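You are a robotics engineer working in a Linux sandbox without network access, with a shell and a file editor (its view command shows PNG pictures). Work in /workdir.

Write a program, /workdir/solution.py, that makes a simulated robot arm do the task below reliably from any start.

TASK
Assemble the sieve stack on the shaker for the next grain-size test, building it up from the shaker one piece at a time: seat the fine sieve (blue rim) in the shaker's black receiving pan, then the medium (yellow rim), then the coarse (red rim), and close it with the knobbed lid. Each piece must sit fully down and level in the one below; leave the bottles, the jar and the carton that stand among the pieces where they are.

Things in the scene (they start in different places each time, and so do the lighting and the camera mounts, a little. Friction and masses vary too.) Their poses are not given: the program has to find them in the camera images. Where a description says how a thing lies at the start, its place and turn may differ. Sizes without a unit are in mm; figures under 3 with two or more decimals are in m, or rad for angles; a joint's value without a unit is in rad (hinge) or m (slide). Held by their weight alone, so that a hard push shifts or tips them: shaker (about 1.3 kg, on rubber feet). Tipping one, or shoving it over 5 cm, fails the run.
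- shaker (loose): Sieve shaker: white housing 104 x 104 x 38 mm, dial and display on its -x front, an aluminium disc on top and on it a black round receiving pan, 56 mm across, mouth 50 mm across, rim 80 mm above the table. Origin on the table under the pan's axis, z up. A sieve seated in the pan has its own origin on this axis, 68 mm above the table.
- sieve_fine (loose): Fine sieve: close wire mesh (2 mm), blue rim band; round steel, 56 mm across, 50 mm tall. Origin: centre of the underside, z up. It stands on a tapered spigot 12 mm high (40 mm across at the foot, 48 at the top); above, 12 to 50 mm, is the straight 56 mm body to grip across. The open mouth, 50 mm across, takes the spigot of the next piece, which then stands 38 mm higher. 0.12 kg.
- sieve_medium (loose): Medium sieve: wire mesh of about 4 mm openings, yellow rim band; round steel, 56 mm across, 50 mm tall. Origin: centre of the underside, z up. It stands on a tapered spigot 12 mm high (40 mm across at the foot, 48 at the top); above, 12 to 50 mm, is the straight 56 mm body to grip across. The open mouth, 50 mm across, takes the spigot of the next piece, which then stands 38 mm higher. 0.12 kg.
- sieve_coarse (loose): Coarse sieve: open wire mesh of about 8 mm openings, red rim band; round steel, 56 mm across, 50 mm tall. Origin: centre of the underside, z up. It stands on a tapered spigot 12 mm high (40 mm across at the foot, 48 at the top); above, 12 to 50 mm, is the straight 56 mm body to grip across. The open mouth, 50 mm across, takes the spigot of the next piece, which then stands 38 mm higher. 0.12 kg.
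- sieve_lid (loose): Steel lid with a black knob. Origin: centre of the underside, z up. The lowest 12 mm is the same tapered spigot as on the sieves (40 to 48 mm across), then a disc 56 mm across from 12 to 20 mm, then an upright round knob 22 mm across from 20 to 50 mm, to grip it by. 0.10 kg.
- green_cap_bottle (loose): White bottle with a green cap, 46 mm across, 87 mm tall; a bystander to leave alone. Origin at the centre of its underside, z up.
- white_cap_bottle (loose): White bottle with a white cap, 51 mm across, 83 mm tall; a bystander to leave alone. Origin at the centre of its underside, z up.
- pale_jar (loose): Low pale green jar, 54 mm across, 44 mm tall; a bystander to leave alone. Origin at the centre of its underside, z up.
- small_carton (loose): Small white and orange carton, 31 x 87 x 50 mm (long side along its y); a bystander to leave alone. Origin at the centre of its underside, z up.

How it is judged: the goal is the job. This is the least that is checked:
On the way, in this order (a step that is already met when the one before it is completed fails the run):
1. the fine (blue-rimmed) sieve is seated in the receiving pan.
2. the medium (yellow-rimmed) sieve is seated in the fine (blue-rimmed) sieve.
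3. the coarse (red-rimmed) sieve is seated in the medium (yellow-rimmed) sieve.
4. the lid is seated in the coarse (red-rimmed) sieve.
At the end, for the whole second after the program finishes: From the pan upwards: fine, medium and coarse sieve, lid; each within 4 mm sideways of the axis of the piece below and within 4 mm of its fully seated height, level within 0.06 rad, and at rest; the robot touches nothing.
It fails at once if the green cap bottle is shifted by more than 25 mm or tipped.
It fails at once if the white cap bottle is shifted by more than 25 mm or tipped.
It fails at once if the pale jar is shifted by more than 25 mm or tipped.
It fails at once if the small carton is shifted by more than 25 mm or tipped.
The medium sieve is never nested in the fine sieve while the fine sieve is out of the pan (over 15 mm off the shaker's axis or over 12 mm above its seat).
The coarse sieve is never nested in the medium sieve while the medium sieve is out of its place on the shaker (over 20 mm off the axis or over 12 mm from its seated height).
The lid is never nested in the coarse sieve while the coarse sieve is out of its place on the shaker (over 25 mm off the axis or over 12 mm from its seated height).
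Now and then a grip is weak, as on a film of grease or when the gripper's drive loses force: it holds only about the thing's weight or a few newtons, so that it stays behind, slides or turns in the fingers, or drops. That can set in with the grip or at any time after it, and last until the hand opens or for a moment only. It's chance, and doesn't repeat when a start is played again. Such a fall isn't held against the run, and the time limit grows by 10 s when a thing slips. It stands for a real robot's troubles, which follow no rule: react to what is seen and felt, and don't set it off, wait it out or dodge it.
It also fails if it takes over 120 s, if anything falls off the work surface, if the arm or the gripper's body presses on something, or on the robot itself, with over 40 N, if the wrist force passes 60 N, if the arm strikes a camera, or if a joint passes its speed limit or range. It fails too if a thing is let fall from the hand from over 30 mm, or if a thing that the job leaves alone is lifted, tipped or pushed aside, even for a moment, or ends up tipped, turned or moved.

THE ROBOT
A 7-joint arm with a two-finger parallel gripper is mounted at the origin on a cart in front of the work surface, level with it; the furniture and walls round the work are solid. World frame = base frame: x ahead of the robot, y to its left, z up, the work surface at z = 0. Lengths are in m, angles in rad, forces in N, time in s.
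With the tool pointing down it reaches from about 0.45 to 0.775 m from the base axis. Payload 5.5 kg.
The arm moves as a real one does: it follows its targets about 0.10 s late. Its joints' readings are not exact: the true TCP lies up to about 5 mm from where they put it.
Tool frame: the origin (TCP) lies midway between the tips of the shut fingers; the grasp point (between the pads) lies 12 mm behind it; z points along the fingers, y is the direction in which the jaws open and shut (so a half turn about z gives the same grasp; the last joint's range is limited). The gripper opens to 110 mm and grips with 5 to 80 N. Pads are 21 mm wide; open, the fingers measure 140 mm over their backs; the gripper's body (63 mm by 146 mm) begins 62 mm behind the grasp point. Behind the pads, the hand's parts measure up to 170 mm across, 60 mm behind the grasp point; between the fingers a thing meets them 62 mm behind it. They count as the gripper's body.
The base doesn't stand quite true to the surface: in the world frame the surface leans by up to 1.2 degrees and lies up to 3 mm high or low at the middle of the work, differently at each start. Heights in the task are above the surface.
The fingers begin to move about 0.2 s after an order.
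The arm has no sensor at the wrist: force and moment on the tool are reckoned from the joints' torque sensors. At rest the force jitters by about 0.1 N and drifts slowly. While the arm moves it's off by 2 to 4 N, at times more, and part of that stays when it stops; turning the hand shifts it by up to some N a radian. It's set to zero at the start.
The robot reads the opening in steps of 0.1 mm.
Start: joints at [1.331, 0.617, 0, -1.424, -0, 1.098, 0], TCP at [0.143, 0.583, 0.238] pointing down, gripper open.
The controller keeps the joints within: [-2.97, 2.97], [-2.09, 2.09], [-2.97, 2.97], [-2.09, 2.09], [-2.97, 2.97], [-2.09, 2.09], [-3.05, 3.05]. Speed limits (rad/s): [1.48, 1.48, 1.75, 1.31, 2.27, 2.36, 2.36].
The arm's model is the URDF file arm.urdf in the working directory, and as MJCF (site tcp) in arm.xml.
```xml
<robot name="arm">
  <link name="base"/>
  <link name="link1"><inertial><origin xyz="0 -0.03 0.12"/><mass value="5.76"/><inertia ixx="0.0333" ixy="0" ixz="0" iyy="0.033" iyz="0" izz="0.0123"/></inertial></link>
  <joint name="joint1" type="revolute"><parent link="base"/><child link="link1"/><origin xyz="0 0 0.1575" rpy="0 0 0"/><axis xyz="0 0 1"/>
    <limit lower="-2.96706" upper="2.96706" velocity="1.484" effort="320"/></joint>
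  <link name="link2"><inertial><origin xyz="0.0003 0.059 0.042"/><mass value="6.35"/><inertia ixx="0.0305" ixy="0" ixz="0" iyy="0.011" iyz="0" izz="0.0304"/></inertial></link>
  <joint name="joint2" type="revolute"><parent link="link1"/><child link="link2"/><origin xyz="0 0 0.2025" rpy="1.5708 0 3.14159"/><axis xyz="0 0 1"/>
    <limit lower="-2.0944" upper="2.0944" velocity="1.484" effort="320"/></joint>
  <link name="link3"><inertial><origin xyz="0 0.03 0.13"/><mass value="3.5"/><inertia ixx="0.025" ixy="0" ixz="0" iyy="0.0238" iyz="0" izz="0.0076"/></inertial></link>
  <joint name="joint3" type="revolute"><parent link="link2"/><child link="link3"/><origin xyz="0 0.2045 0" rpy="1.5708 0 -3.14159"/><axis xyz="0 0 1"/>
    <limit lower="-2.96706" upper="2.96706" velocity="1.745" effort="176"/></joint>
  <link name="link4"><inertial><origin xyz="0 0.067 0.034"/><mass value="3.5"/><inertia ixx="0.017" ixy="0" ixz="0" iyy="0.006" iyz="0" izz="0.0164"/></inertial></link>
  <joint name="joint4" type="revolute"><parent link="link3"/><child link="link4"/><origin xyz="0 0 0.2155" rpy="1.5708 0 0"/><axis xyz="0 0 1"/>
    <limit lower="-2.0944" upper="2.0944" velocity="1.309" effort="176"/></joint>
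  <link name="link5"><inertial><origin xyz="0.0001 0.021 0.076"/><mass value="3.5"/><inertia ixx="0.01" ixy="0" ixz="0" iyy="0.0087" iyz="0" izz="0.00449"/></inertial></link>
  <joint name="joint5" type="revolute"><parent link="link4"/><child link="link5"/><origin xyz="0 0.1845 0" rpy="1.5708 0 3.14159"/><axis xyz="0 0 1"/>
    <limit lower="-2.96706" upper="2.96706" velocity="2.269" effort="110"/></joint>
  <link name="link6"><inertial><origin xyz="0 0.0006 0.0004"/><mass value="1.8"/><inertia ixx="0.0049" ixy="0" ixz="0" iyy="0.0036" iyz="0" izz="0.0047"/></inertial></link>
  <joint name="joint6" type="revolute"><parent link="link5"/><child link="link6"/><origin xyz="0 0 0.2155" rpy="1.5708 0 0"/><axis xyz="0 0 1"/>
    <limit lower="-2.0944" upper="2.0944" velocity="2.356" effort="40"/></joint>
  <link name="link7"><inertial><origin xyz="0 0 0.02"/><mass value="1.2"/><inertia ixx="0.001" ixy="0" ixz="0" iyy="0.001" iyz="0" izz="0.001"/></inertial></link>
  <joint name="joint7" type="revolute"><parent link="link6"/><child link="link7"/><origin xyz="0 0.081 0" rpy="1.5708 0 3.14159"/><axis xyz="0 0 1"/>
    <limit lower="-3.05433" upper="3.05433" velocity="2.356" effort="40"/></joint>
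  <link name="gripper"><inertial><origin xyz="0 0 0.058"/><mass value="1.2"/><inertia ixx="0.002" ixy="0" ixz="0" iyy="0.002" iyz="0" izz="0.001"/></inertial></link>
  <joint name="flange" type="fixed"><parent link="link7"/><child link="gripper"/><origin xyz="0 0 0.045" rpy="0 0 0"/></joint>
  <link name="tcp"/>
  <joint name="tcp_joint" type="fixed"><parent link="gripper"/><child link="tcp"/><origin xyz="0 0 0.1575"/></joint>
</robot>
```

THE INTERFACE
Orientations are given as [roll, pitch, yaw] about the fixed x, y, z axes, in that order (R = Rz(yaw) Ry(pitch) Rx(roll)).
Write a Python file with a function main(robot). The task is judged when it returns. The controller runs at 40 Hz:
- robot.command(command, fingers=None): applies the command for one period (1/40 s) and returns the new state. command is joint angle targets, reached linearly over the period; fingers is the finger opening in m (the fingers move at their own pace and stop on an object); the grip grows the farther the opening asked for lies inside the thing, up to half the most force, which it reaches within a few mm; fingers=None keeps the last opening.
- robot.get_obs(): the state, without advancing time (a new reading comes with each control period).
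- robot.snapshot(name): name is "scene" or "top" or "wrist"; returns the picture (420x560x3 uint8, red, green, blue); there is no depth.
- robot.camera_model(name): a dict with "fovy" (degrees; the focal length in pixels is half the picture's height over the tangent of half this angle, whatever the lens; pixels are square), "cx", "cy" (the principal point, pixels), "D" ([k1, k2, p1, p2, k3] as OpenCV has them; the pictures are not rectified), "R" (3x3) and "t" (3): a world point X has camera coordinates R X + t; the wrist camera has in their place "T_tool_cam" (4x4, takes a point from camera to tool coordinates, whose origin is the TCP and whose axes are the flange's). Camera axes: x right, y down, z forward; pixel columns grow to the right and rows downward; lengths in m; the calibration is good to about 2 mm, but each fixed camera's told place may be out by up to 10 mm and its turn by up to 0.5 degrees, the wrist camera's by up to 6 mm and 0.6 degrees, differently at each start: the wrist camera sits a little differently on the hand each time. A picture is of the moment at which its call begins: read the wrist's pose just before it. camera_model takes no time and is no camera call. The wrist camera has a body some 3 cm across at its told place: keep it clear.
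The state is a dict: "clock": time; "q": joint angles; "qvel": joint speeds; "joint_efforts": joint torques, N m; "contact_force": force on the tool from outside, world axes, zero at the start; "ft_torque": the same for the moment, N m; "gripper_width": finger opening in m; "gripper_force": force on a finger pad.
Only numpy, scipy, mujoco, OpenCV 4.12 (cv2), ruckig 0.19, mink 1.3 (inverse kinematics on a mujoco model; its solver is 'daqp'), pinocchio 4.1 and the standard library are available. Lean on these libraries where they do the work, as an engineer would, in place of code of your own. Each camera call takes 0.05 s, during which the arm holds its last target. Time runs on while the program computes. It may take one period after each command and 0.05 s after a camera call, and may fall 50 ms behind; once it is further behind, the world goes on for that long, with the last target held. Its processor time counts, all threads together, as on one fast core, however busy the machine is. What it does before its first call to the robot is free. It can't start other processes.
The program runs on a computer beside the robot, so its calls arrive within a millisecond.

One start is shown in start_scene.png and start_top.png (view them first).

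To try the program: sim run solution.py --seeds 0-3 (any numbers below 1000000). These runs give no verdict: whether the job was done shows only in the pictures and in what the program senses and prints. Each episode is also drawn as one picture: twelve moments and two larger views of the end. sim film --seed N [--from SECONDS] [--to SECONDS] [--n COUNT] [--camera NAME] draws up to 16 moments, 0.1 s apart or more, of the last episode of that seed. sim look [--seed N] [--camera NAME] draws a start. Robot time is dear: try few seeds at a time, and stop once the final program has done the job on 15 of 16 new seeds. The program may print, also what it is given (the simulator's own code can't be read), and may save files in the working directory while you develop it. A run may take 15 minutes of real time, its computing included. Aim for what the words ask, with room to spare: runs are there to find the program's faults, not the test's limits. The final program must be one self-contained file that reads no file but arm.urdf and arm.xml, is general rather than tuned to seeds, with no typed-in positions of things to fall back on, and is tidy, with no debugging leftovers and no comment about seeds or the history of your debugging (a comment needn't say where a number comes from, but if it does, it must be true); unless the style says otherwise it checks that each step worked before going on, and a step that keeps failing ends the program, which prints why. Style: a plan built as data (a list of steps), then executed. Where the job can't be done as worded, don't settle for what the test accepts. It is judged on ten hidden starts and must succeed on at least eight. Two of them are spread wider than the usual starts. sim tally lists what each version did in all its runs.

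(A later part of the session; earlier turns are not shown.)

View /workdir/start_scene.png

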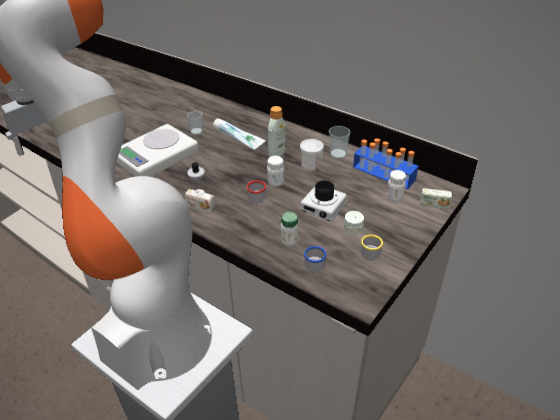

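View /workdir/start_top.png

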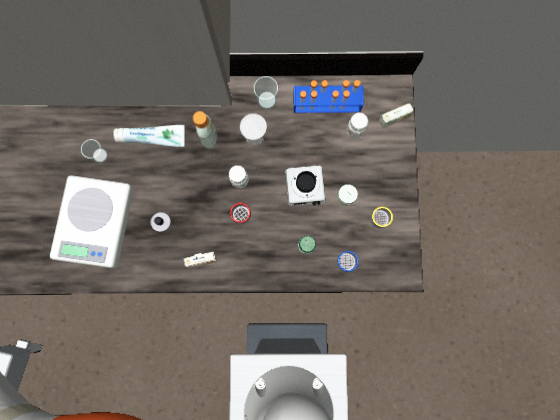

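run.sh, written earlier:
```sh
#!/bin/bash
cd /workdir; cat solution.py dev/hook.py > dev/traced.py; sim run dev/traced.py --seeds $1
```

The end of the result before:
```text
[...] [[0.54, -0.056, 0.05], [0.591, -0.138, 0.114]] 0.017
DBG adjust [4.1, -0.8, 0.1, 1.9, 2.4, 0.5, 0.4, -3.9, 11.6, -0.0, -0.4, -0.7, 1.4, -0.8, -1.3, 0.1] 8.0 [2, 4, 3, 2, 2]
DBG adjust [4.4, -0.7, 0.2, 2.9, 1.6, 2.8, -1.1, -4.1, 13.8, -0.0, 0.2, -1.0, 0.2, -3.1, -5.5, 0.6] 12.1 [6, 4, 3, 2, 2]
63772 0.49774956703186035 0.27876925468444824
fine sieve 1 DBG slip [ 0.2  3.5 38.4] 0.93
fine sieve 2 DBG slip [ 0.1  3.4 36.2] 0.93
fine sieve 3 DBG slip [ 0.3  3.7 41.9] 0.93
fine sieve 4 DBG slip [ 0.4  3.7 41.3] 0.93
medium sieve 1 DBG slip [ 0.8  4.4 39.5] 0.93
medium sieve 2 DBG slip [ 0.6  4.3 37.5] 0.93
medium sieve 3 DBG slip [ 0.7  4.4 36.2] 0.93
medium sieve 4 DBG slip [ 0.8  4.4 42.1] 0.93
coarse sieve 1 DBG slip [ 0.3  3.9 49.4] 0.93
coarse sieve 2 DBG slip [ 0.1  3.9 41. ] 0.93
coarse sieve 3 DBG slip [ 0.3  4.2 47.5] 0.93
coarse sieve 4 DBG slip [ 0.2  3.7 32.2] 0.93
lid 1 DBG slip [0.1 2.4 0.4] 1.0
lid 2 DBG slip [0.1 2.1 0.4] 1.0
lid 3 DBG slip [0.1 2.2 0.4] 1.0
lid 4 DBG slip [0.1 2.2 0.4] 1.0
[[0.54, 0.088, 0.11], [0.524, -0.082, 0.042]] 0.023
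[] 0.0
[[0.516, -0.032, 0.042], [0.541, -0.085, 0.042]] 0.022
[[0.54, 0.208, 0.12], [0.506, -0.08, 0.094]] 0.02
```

```bash
cd /workdir; cat > dev/ed.py <<'E'
s=open('/workdir/solution.py').read()
def rep(a,b):
    global s
    assert s.count(a)==1,(s.count(a),a)
    s=s.replace(a,b)
def between(a,b,new):
    global s
    assert s.count(a)==1,(s.count(a),a)
    i=s.index(a);k=s.index(b,i) if b else len(s)
    s=s[:i]+new+s[k:]
def save(): open('/workdir/solution.py','w').write(s)
E
python3 - <<'E'
from dev.ed import *
rep('''    def slip_in_hand(self, part):
        """How the held piece has shifted (tool x, slide, turn), or None if it is not to be seen."""''','''    def pose_in_hand(self, part):
        """The held piece's apparent (tool x, slide, turn), or None if it is not to be seen."""''')
rep('''            print("DBG slip", (slip*1000).round(1), kept.mean().round(2))
''','')
rep('''    # ---- moving
''','''    def slip_in_hand(self, part):
        """How the held piece has shifted since it was gripped."""
        now = self.pose_in_hand(part)
        if now is None:
            raise StepFailed(f"the {part.name} is not to be seen in the fingers")
        print("DBG slip", (self.as_gripped*1000).round(1), ((now - self.as_gripped)*1000).round(1))
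        return now - self.as_gripped

    # ---- moving
''')
rep('''        self.grip_width = None

    def say''','''        self.grip_width = self.as_gripped = None

    def say''')
rep('''* 1000:.0f} mm")
''','''* 1000:.0f} mm")
        self.as_gripped = self.pose_in_hand(part)
        if self.as_gripped is None:
            raise StepFailed(f"the {part.name} is not to be seen in the fingers")
''')
rep('''        slip = self.slip_in_hand(part)
        if slip is None or np.any(np.abs(slip) > SLIP_LIMIT):''','''        if np.any(np.abs(self.slip_in_hand(part)) > SLIP_LIMIT):''')
save()
E
cat >> dev/hook.py <<'E'
        O = rec["obs"]; F = np.array([o["gripper_force"] for o in O]); W = np.array([o["gripper_width"] for o in O]); C = np.array([c[1] for c in rec["cmd"]])
        t0 = None; flagged = False
        for i in range(10, len(O)):
            if F[i] > 35 and t0 is None: t0 = O[i]["clock"]; flagged = False
            if C[i] > C[i-1]: t0 = None
            if t0 is not None and not flagged and F[i] < 33:
                flagged = True; print("WEAK at", round(O[i]["clock"], 2), "after", round(O[i]["clock"] - t0, 2), F[i:i+24:2].round(1).tolist(), (W[i:i+24:4]*1e3).round(1).tolist())
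E
dev/run.sh 6-13 | grep -vE "DBG (adjust|route)|drawn"
```

```text
seed 6: ran (81.25 s, 0.57 s of it while the program computed)
  peaks (forces smoothed over 0.04 s; joint_speed as a share of its limit): {'wrist_N': 6.56, 'joint_speed': 0.8}
  printed:
    DBG heading -1.73 room 21.1
    DBG pick [0.6 0.  0. ] 1.81
    DBG slip [-0.7 -0.4 15. ] [-0.1  0.  -4.8]
    DBG heading -1.73 room 25.8
    DBG slip [-0.7 -0.4 15. ] [-0.   0.2 -0.5]
    DBG touch True 0.8 [-5.5 -7.6  4. ]
    DBG seated [-0.4 -0.1  0. ] 0.8
    DBG heading -1.73 room 1000.0
    DBG pick [ 0.2 -0.1  0. ] 1.73
    DBG slip [-0.7 -0.5 10.4] [ 0.1 -0.1 10.2]
    DBG heading -1.73 room 35.6
    DBG slip [-0.7 -0.5 10.4] [0.1 0.2 4.2]
    DBG touch True 0.5 [-3.9 -8.4  1.6]
    DBG seated [-0.4 -0.2  0. ] 0.98
    DBG heading -1.97 room 21.1
    DBG pick [0.5 0.2 0. ] 1.89
    DBG slip [-1.  -1.1  3.1] [-0.1  0.1 -7.7]
    DBG heading -1.97 room 48.4
    DBG slip [-1.  -1.1  3.1] [ 0.   0.2 -2. ]
    DBG touch True 0.5 [-4.8 -6.3  2.5]
    DBG seated [-0.3  0.   0. ] 1.67
    DBG heading -1.97 room 44.3
    DBG pick [ 0.4 -0.4  0. ] -5.95
    DBG slip [ 0.  -2.8  0.1] [ 0.  0. -0.]
    DBG heading -1.97 room 50.0
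    DBG slip [ 0.  -2.8  0.1] [-0.  -0.1 -0. ]
    DBG touch True 1.0 [-3.7 -7.3  1.7]
    DBG seated [-0.3  0.   0. ] -4.42
      79.8 s  the stack is complete
    rec 47247
    WEAK at 31.95 after 0.18 [0.0, 0.0, 0.0, 0.0, 0.0, 0.0, 0.0, 0.0, 0.0, 0.0, 0.0, 0.0] [57.8, 70.1, 71.8, 72.0, 72.0, 72.0]
    WEAK at 48.15 after 0.17 [0.0, 0.0, 0.0, 0.0, 0.0, 0.0, 0.0, 0.0, 0.0, 0.0, 0.0, 0.0] [58.4, 70.2, 71.8, 72.0, 72.0, 72.0]
    WEAK at 62.58 after 0.18 [0.0, 0.0, 0.0, 0.0, 0.0, 0.0, 0.0, 0.0, 0.0, 0.0, 0.0, 0.0] [59.2, 70.3, 71.8, 72.0, 72.0, 72.0]
    WEAK at 78.33 after 0.17 [0.0, 0.0, 0.0, 0.0, 0.0, 0.0, 0.0, 0.0, 0.0, 0.0, 0.0, 0.0] [24.3, 36.3, 37.8, 38.0, 38.0, 38.0]
seed 7: ran (71.39 s, 0.54 s of it while the program computed)
  peaks (forces smoothed over 0.04 s; joint_speed as a share of its limit): {'wrist_N': 8.08, 'joint_speed': 0.8}
  printed:
    DBG heading 1.97 room 31.0
    DBG pick [ 0.1 -0.2  0. ] 2.18
    DBG slip [-0.7 -0.9 17.7] [ 0.1 -0.1  6.4]
    DBG heading 1.97 room 41.0
    DBG slip [-0.7 -0.9 17.7] [ 0.1 -0.   2.9]
    DBG touch True 0.4 [-3.2  0.8  4.9]
    DBG seated [-0.1 -0.1  0. ] 1.3
    DBG heading 1.97 room 1000.0
    DBG pick [ 0.1 -0.   0. ] 2.01
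    DBG slip [-0.4 -0.2 22. ] [0.1 0.1 5.4]
    DBG heading 1.97 room 48.5
    DBG slip [-0.4 -0.2 22. ] [0.1 0.1 4.3]
    DBG touch True 1.3 [-1.   0.6 -0.8]
    DBG seated [ 0.2 -0.9  0. ] 1.82
    DBG heading 1.97 room 26.6
    DBG pick [ 0.3 -0.3  0. ] 2.23
    DBG slip [-0.5 -0.9 22.5] [0.1 0.  0.8]
    DBG heading 1.97 room 48.5
    DBG slip [-0.5 -0.9 22.5] [ -0.1   0.2 -10.2]
    DBG touch True 0.3 [-2.2  0.9  4.2]
    DBG seated [ 0.  -0.3  0. ] 1.86
    DBG heading 1.97 room 46.8
    DBG pick [0.1 0.4 0. ] -5.64
    DBG slip [ 0.1 -3.1  0.4] [ 0.  -0.3  0. ]
    DBG heading 1.97 room 50.0
    DBG slip [ 0.1 -3.1  0.4] [ 0.  -0.2  0. ]
    DBG touch True 0.7 [-3.  -0.5  3.4]
    DBG seated [-0.  -0.3  0. ] -4.5
      70.0 s  the stack is complete
    rec 17245
    WEAK at 32.19 after 0.17 [0.0, 0.0, 0.0, 0.0, 0.0, 0.0, 0.0, 0.0, 0.0, 0.0, 0.0, 0.0] [59.0, 70.3, 71.8, 72.0, 72.0, 72.0]
    WEAK at 46.39 after 0.17 [0.0, 0.0, 0.0, 0.0, 0.0, 0.0, 0.0, 0.0, 0.0, 0.0, 0.0, 0.0] [57.5, 70.1, 71.8, 72.0, 72.0, 72.0]
    WEAK at 57.79 after 0.17 [0.0, 0.0, 0.0, 0.0, 0.0, 0.0, 0.0, 0.0, 0.0, 0.0, 0.0, 0.0] [58.7, 70.3, 71.8, 72.0, 72.0, 72.0]
    WEAK at 68.67 after 0.18 [0.0, 0.0, 0.0, 0.0, 0.0, 0.0, 0.0, 0.0, 0.0, 0.0, 0.0, 0.0] [24.3, 36.3, 37.8, 38.0, 38.0, 38.0]
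seed 8: ran (76.33 s, 0.6 s of it while the program computed)
  peaks (forces smoothed over 0.04 s; joint_speed as a share of its limit): {'wrist_N': 11.62, 'joint_speed': 0.79}
  printed:
    DBG heading 2.37 room 28.5
    DBG pick [ 0.4 -0.6  0. ] 1.86
    DBG slip [ 0.3 -0.2 43.8] [ 0.  -0.  -0.1]
    DBG heading 2.37 room 43.7
    DBG slip [ 0.3 -0.2 43.8] [ 0.2 -0.   7.4]
    DBG touch True -0.7 [ 4.  -0.3  6.4]
    DBG seated [-0.1 -0.2  0. ] -0.16
    DBG heading 2.29 room 1000.0
    DBG pick [ 0.4 -0.5  0. ] 1.29
      38.0 s  could not carry the medium sieve over the stack: the grip gave way
    DBG heading 2.29 room 1000.0
    DBG pick [ 0.3 -0.1  0. ] 1.37
    DBG slip [ 1.1  1.1 67.8] [ 0.1  0.2 -1.5]
    DBG heading 2.29 room 48.4
    DBG slip [ 1.1  1.1 67.8] [ -0.1   0.1 -11.9]
    DBG touch True -0.1 [3.  0.7 7.3]
    DBG seated [ 0.2 -0.4  0. ] 0.05
    DBG heading 2.35 room 23.2
    DBG pick [0.4 0.2 0. ] 1.58
    DBG slip [ 0.1  0.  31.6] [0.1 0.1 0.6]
    DBG heading 2.37 room 48.4
    DBG slip [ 0.1  0.  31.6] [ 0.3  0.2 11.4]
    DBG touch True -0.1 [ 3.4 -0.5  6.2]
    DBG seated [ 0.1 -0.4  0. ] 0.17
    DBG heading 0.85 room 28.9
    DBG pick [0.4 0.2 0. ] -5.23
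    DBG slip [ 0.  -2.6  0.3] [-0. -0. -0.]
    DBG heading 0.85 room 50.0
    DBG slip [ 0.  -2.6  0.3] [ 0.  -0.4  0.1]
    DBG touch True 0.1 [-1.   3.9  4.2]
    DBG seated [-0.2 -0.1  0. ] -5.18
      74.9 s  the stack is complete
    rec 8130
    WEAK at 31.94 after 0.18 [0.0, 0.0, 0.0, 0.0, 0.0, 0.0, 0.0, 0.0, 0.0, 0.0, 0.0, 0.0] [58.0, 70.2, 71.8, 72.0, 72.0, 72.0]
    WEAK at 37.59 after 0.7 [25.2, 24.9, 23.6, 23.5, 23.4, 23.4, 23.4, 23.4, 23.4, 23.4, 23.4, 23.4] [54.6, 54.5, 54.5, 54.5, 54.5, 54.5]
    WEAK at 51.37 after 0.18 [0.0, 0.0, 0.0, 0.0, 0.0, 0.0, 0.0, 0.0, 0.0, 0.0, 0.0, 0.0] [57.5, 70.1, 71.8, 72.0, 72.0, 72.0]
    WEAK at 62.92 after 0.17 [0.0, 0.0, 0.0, 0.0, 0.0, 0.0, 0.0, 0.0, 0.0, 0.0, 0.0, 0.0] [58.6, 70.3, 71.8, 72.0, 72.0, 72.0]
    WEAK at 73.54 after 0.18 [0.0, 0.0, 0.0, 0.0, 0.0, 0.0, 0.0, 0.0, 0.0, 0.0, 0.0, 0.0] [24.3, 36.3, 37.8, 38.0, 38.0, 38.0]
seed 9: ran (73.05 s, 0.6 s of it while the program computed)
  peaks (forces smoothed over 0.04 s; joint_speed as a share of its limit): {'wrist_N': 6.81, 'joint_speed': 0.8}
  printed:
    DBG heading 1.17 room 46.5
    DBG pick [ 0.3 -0.   0. ] 2.27
    DBG slip [-0.7 -1.4 19.4] [0.4 0.3 9.8]
    DBG heading 1.13 room 42.5
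    DBG slip [-0.7 -1.4 19.4] [ 0.5  0.5 19. ]
    DBG touch True 0.1 [-1.7 -0.8  1. ]
    DBG seated [-0.1 -0.   0. ] 0.82
    DBG heading 1.17 room 23.3
    DBG pick [ 0.3 -0.2  0. ] 0.76
    DBG slip [ 0.6  0.5 44.3] [-0.  -0.1  4.3]
    DBG heading 1.13 room 48.4
    DBG slip [ 0.6  0.5 44.3] [ -1.   -0.6 -88.3]
    DBG touch True 0.5 [-0.5 -0.5  2.4]
    DBG seated [-0.2 -0.1  0. ] 0.74
    DBG heading 1.13 room 71.7
    DBG pick [ 0.1 -0.4  0. ] 1.58
    DBG slip [ 0.1 -0.4 42.3] [-0.1  0.1 -5.5]
    DBG heading 1.13 room 48.5
    DBG slip [ 0.1 -0.4 42.3] [ 0.2  0.3 -1.1]
    DBG touch True 0.0 [-2.7 -0.8  2.6]
    DBG seated [-0.2 -0.1  0. ] 1.15
    DBG heading 1.97 room 20.5
    DBG pick [0.3 0.3 0. ] -5.9
      56.7 s  could not carry the lid over the stack: the grip gave way
    DBG heading 1.97 room 20.4
    DBG pick [0.2 0.1 0. ] -6.01
    DBG slip [ 0.1 -3.4  0.5] [-0.1  0.1 -0.3]
    DBG heading 1.93 room 50.0
    DBG slip [ 0.1 -3.4  0.5] [0.  0.1 0. ]
    DBG touch True 0.3 [-1.   1.1  1.2]
    DBG seated [-0.1 -0.1  0. ] -5.32
      71.6 s  the stack is complete
    rec 99761
    WEAK at 30.26 after 0.17 [0.0, 0.0, 0.0, 0.0, 0.0, 0.0, 0.0, 0.0, 0.0, 0.0, 0.0, 0.0] [58.7, 70.3, 71.8, 72.0, 72.0, 72.0]
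    WEAK at 40.01 after 0.17 [0.0, 0.0, 0.0, 0.0, 0.0, 0.0, 0.0, 0.0, 0.0, 0.0, 0.0, 0.0] [58.4, 70.2, 71.8, 72.0, 72.0, 72.0]
    WEAK at 50.76 after 0.17 [0.0, 0.0, 0.0, 0.0, 0.0, 0.0, 0.0, 0.0, 0.0, 0.0, 0.0, 0.0] [57.7, 70.1, 71.8, 72.0, 72.0, 72.0]
    WEAK at 56.71 after 0.18 [16.8, 3.6, 2.6, 2.5, 2.5, 2.5, 2.5, 2.5, 2.5, 2.5, 2.5, 2.5] [21.6, 21.9, 21.9, 21.9, 21.9, 21.9]
    WEAK at 70.18 after 0.17 [0.0, 0.0, 0.0, 0.0, 0.0, 0.0, 0.0, 0.0, 0.0, 0.0, 0.0, 0.0] [24.3, 36.3, 37.8, 38.0, 38.0, 38.0]
seed 10: ran (68.9 s, 0.6 s of it while the program computed)
  peaks (forces smoothed over 0.04 s; joint_speed as a share of its limit): {'wrist_N': 5.73, 'joint_speed': 0.8}
  printed:
    DBG heading 1.31 room 34.6
    DBG pick [ 0.6 -0.5  0. ] 2.24
    DBG slip [-0.9 -1.8 17.2] [0.  0.  0.9]
    DBG heading 1.63 room 25.7
    DBG slip [-0.9 -1.8 17.2] [-0.  -0.  -0.5]
    DBG touch True 0.0 [-0.6 -0.7  2.4]
    DBG seated [-0.3  0.2  0. ] 0.7
    DBG heading 1.68 room 25.0
    DBG pick [ 0.7 -0.1  0. ] 2.24
    DBG slip [ 0.4 -0.  55. ] [-0.  -0.  -2.1]
    DBG heading 1.71 room 36.0
    DBG slip [ 0.4 -0.  55. ] [0.1 0.2 1.2]
    DBG touch True 0.6 [-2.2 -0.3  2.3]
    DBG seated [ 0.  -0.2  0. ] 1.26
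    DBG heading 1.71 room 1000.0
    DBG pick [ 0.5 -0.7  0. ] 2.37
    DBG slip [-0.9 -1.8  6.4] [0.1 0.1 2.3]
    DBG heading 1.71 room 48.5
    DBG slip [-0.9 -1.8  6.4] [0.1 0.1 4.1]
    DBG touch True -0.2 [-1.4 -0.5  2.9]
    DBG seated [ 0.1 -0.2  0. ] 1.28
    DBG heading 1.71 room 45.7
    DBG pick [0.6 0.2 0. ] -5.5
    DBG slip [ 0.1 -3.4  0.3] [ 0.  -0.4  0.2]
    DBG heading 1.71 room 50.0
    DBG slip [ 0.1 -3.4  0.3] [ 0.  -0.8  0.2]
    DBG touch True 0.6 [-1.6  0.3  4.1]
    DBG seated [ 0.  -0.1  0. ] -4.27
      67.5 s  the stack is complete
    rec 2904
    WEAK at 28.45 after 0.18 [0.0, 0.0, 0.0, 0.0, 0.0, 0.0, 0.0, 0.0, 0.0, 0.0, 0.0, 0.0] [59.2, 70.5, 71.8, 72.0, 72.0, 72.0]
    WEAK at 40.67 after 0.17 [0.0, 0.0, 0.0, 0.0, 0.0, 0.0, 0.0, 0.0, 0.0, 0.0, 0.0, 0.0] [57.6, 70.1, 71.8, 72.0, 72.0, 72.0]
    WEAK at 52.17 after 0.17 [0.0, 0.0, 0.0, 0.0, 0.0, 0.0, 0.0, 0.0, 0.0, 0.0, 0.0, 0.0] [58.6, 70.3, 71.8, 72.0, 72.0, 72.0]
    WEAK at 66.17 after 0.17 [0.0, 0.0, 0.0, 0.0, 0.0, 0.0, 0.0, 0.0, 0.0, 0.0, 0.0, 0.0] [24.3, 36.3, 37.8, 38.0, 38.0, 38.0]
seed 11: ran (67.69 s, 0.52 s of it while the program computed)
  peaks (forces smoothed over 0.04 s; joint_speed as a share of its limit): {'wrist_N': 10.58, 'joint_speed': 0.8}
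  printed:
    DBG heading -1.57 room 10.6
    DBG pick [-0.   0.1  0. ] 1.8
    DBG slip [-1.  -1.1 20.7] [0.2 0.1 4.8]
    DBG heading -1.6 room 43.5
    DBG slip [-1.  -1.1 20.7] [0.2 0.2 0.1]
    DBG touch True -0.2 [-0.9  2.9  7.6]
    DBG seated [-0.  -0.2  0. ] -0.27
    DBG heading -1.04 room 29.2
    DBG pick [ 0.1 -0.2  0. ] 1.61
    DBG slip [-0.3 -0.3 28.1] [-0.   0.2 -6. ]
    DBG heading -1.04 room 48.5
    DBG slip [-0.3 -0.3 28.1] [0.1 0.1 4.1]
    DBG touch True 0.1 [-1.7  2.4  7.6]
    DBG seated [-0.1  0.3  0. ] 0.29
    DBG heading -0.56 room 29.4
    DBG pick [ 0.1 -0.1  0. ] 0.75
    DBG slip [ 0.1  0.4 27.8] [ 0.6  0.9 11. ]
    DBG heading -0.56 room 48.4
    DBG slip [ 0.1  0.4 27.8] [ 0.7  0.8 19.9]
    DBG touch True 0.7 [-1.6  2.2  1.1]
    DBG seated [-0.6  0.5  0. ] 0.48
    DBG heading -0.23 room 21.7
    DBG pick [ 0.1 -0.1  0. ] -5.05
    DBG slip [ 0.1 -2.2  0.3] [-0.   0.2 -0.1]
    DBG heading -0.24 room 50.0
    DBG slip [ 0.1 -2.2  0.3] [0.  0.6 0.1]
    DBG touch True 0.3 [-1.9  2.4  4.6]
    DBG seated [-0.1  0.1  0. ] -5.0
      66.3 s  the stack is complete
    rec 14828
    WEAK at 34.12 after 0.18 [0.0, 0.0, 0.0, 0.0, 0.0, 0.0, 0.0, 0.0, 0.0, 0.0, 0.0, 0.0] [59.2, 70.5, 71.8, 72.0, 72.0, 72.0]
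    WEAK at 43.87 after 0.18 [0.0, 0.0, 0.0, 0.0, 0.0, 0.0, 0.0, 0.0, 0.0, 0.0, 0.0, 0.0] [58.8, 70.3, 71.8, 72.0, 72.0, 72.0]
    WEAK at 48.87 after 0.18 [29.7, 27.3, 27.1, 27.0, 27.0, 27.0, 27.0, 27.0, 27.0, 27.0, 27.0, 27.0] [54.5, 54.5, 54.5, 54.5, 54.5, 54.5]
    WEAK at 64.92 after 0.18 [0.0, 0.0, 0.0, 0.0, 0.0, 0.0, 0.0, 0.0, 0.0, 0.0, 0.0, 0.0] [24.3, 36.3, 37.8, 38.0, 38.0, 38.0]
seed 12: ran (25.34 s, 0.52 s of it while the program computed)
  peaks (forces smoothed over 0.04 s; joint_speed as a share of its limit): {'wrist_N': 3.74, 'joint_speed': 0.8}
  printed:
    DBG heading 1.41 room 0.0
      19.6 s  could not pick up the fine sieve: no room for the hand at [0.503 0.391 0.024]
      24.0 s  giving up: lost
    rec 46003
seed 13: ran (80.43 s, 0.53 s of it while the program computed)
  peaks (forces smoothed over 0.04 s; joint_speed as a share of its limit): {'wrist_N': 8.63, 'joint_speed': 0.8}
  printed:
    DBG heading 1.18 room 31.6
    DBG pick [0.2 0.1 0. ] 2.02
    DBG slip [-0.5 -0.3 17.3] [0.2 0.2 4.7]
    DBG heading 0.89 room 28.5
    DBG slip [-0.5 -0.3 17.3] [0.2 0.4 2.4]
    DBG touch True -0.5 [1.7 2.3 7.2]
    DBG seated [-0.1  0.1  0. ] -0.34
    DBG heading 0.89 room 31.3
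    DBG pick [ 0.3 -0.3  0. ] 0.97
    DBG slip [ 0.7  1.1 49.7] [0.1 0.  2.8]
    DBG heading 0.89 room 44.5
    DBG slip [ 0.7  1.1 49.7] [0.2 0.1 5.8]
    DBG touch True -0.2 [2.5 0.1 5.2]
    DBG seated [-0.3  0.   0. ] -0.52
    DBG heading 0.89 room 50.0
    DBG pick [0.1 0.2 0. ] 1.14
    DBG slip [-0.1  0.3 22.2] [ 0.2  0.1 11.4]
    DBG heading 0.89 room 48.4
    DBG slip [-0.1  0.3 22.2] [0.1 0.1 2.8]
    DBG touch True -0.1 [0.2 1.8 4.7]
    DBG seated [-0.4 -0.1  0. ] -0.03
    DBG heading 0.97 room 20.7
    DBG pick [0.5 0.  0. ] -5.98
      67.2 s  could not carry the lid over the stack: the grip gave way
    DBG heading 0.97 room 20.4
    DBG pick [0.2 0.4 0. ] -5.97
    DBG slip [ 0.1 -3.6  0.5] [-0.  -0.1 -0. ]
    DBG heading 0.97 room 50.0
    DBG slip [ 0.1 -3.6  0.5] [-0.  -0.1 -0. ]
    DBG touch True 0.6 [0.3 3.8 4.9]
    DBG seated [-0.5 -0.5  0. ] -5.61
      79.1 s  the stack is complete
    rec 77924
    WEAK at 34.26 after 0.17 [0.0, 0.0, 0.0, 0.0, 0.0, 0.0, 0.0, 0.0, 0.0, 0.0, 0.0, 0.0] [59.0, 70.3, 71.8, 72.0, 72.0, 72.0]
    WEAK at 48.38 after 0.17 [0.0, 0.0, 0.0, 0.0, 0.0, 0.0, 0.0, 0.0, 0.0, 0.0, 0.0, 0.0] [58.5, 70.2, 71.8, 72.0, 72.0, 72.0]
    WEAK at 61.81 after 0.18 [0.0, 0.0, 0.0, 0.0, 0.0, 0.0, 0.0, 0.0, 0.0, 0.0, 0.0, 0.0] [58.8, 70.3, 71.8, 72.0, 72.0, 72.0]
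    WEAK at 67.16 after 0.2 [16.8, 5.8, 5.1, 5.0, 5.0, 5.0, 5.0, 5.0, 5.0, 5.0, 5.0, 5.0] [21.6, 21.8, 21.8, 21.8, 21.8, 21.8]
    WEAK at 77.71 after 0.17 [0.0, 0.0, 0.0, 0.0, 0.0, 0.0, 0.0, 0.0, 0.0, 0.0, 0.0, 0.0] [24.3, 36.3, 37.8, 38.0, 38.0, 38.0]
8 run
```

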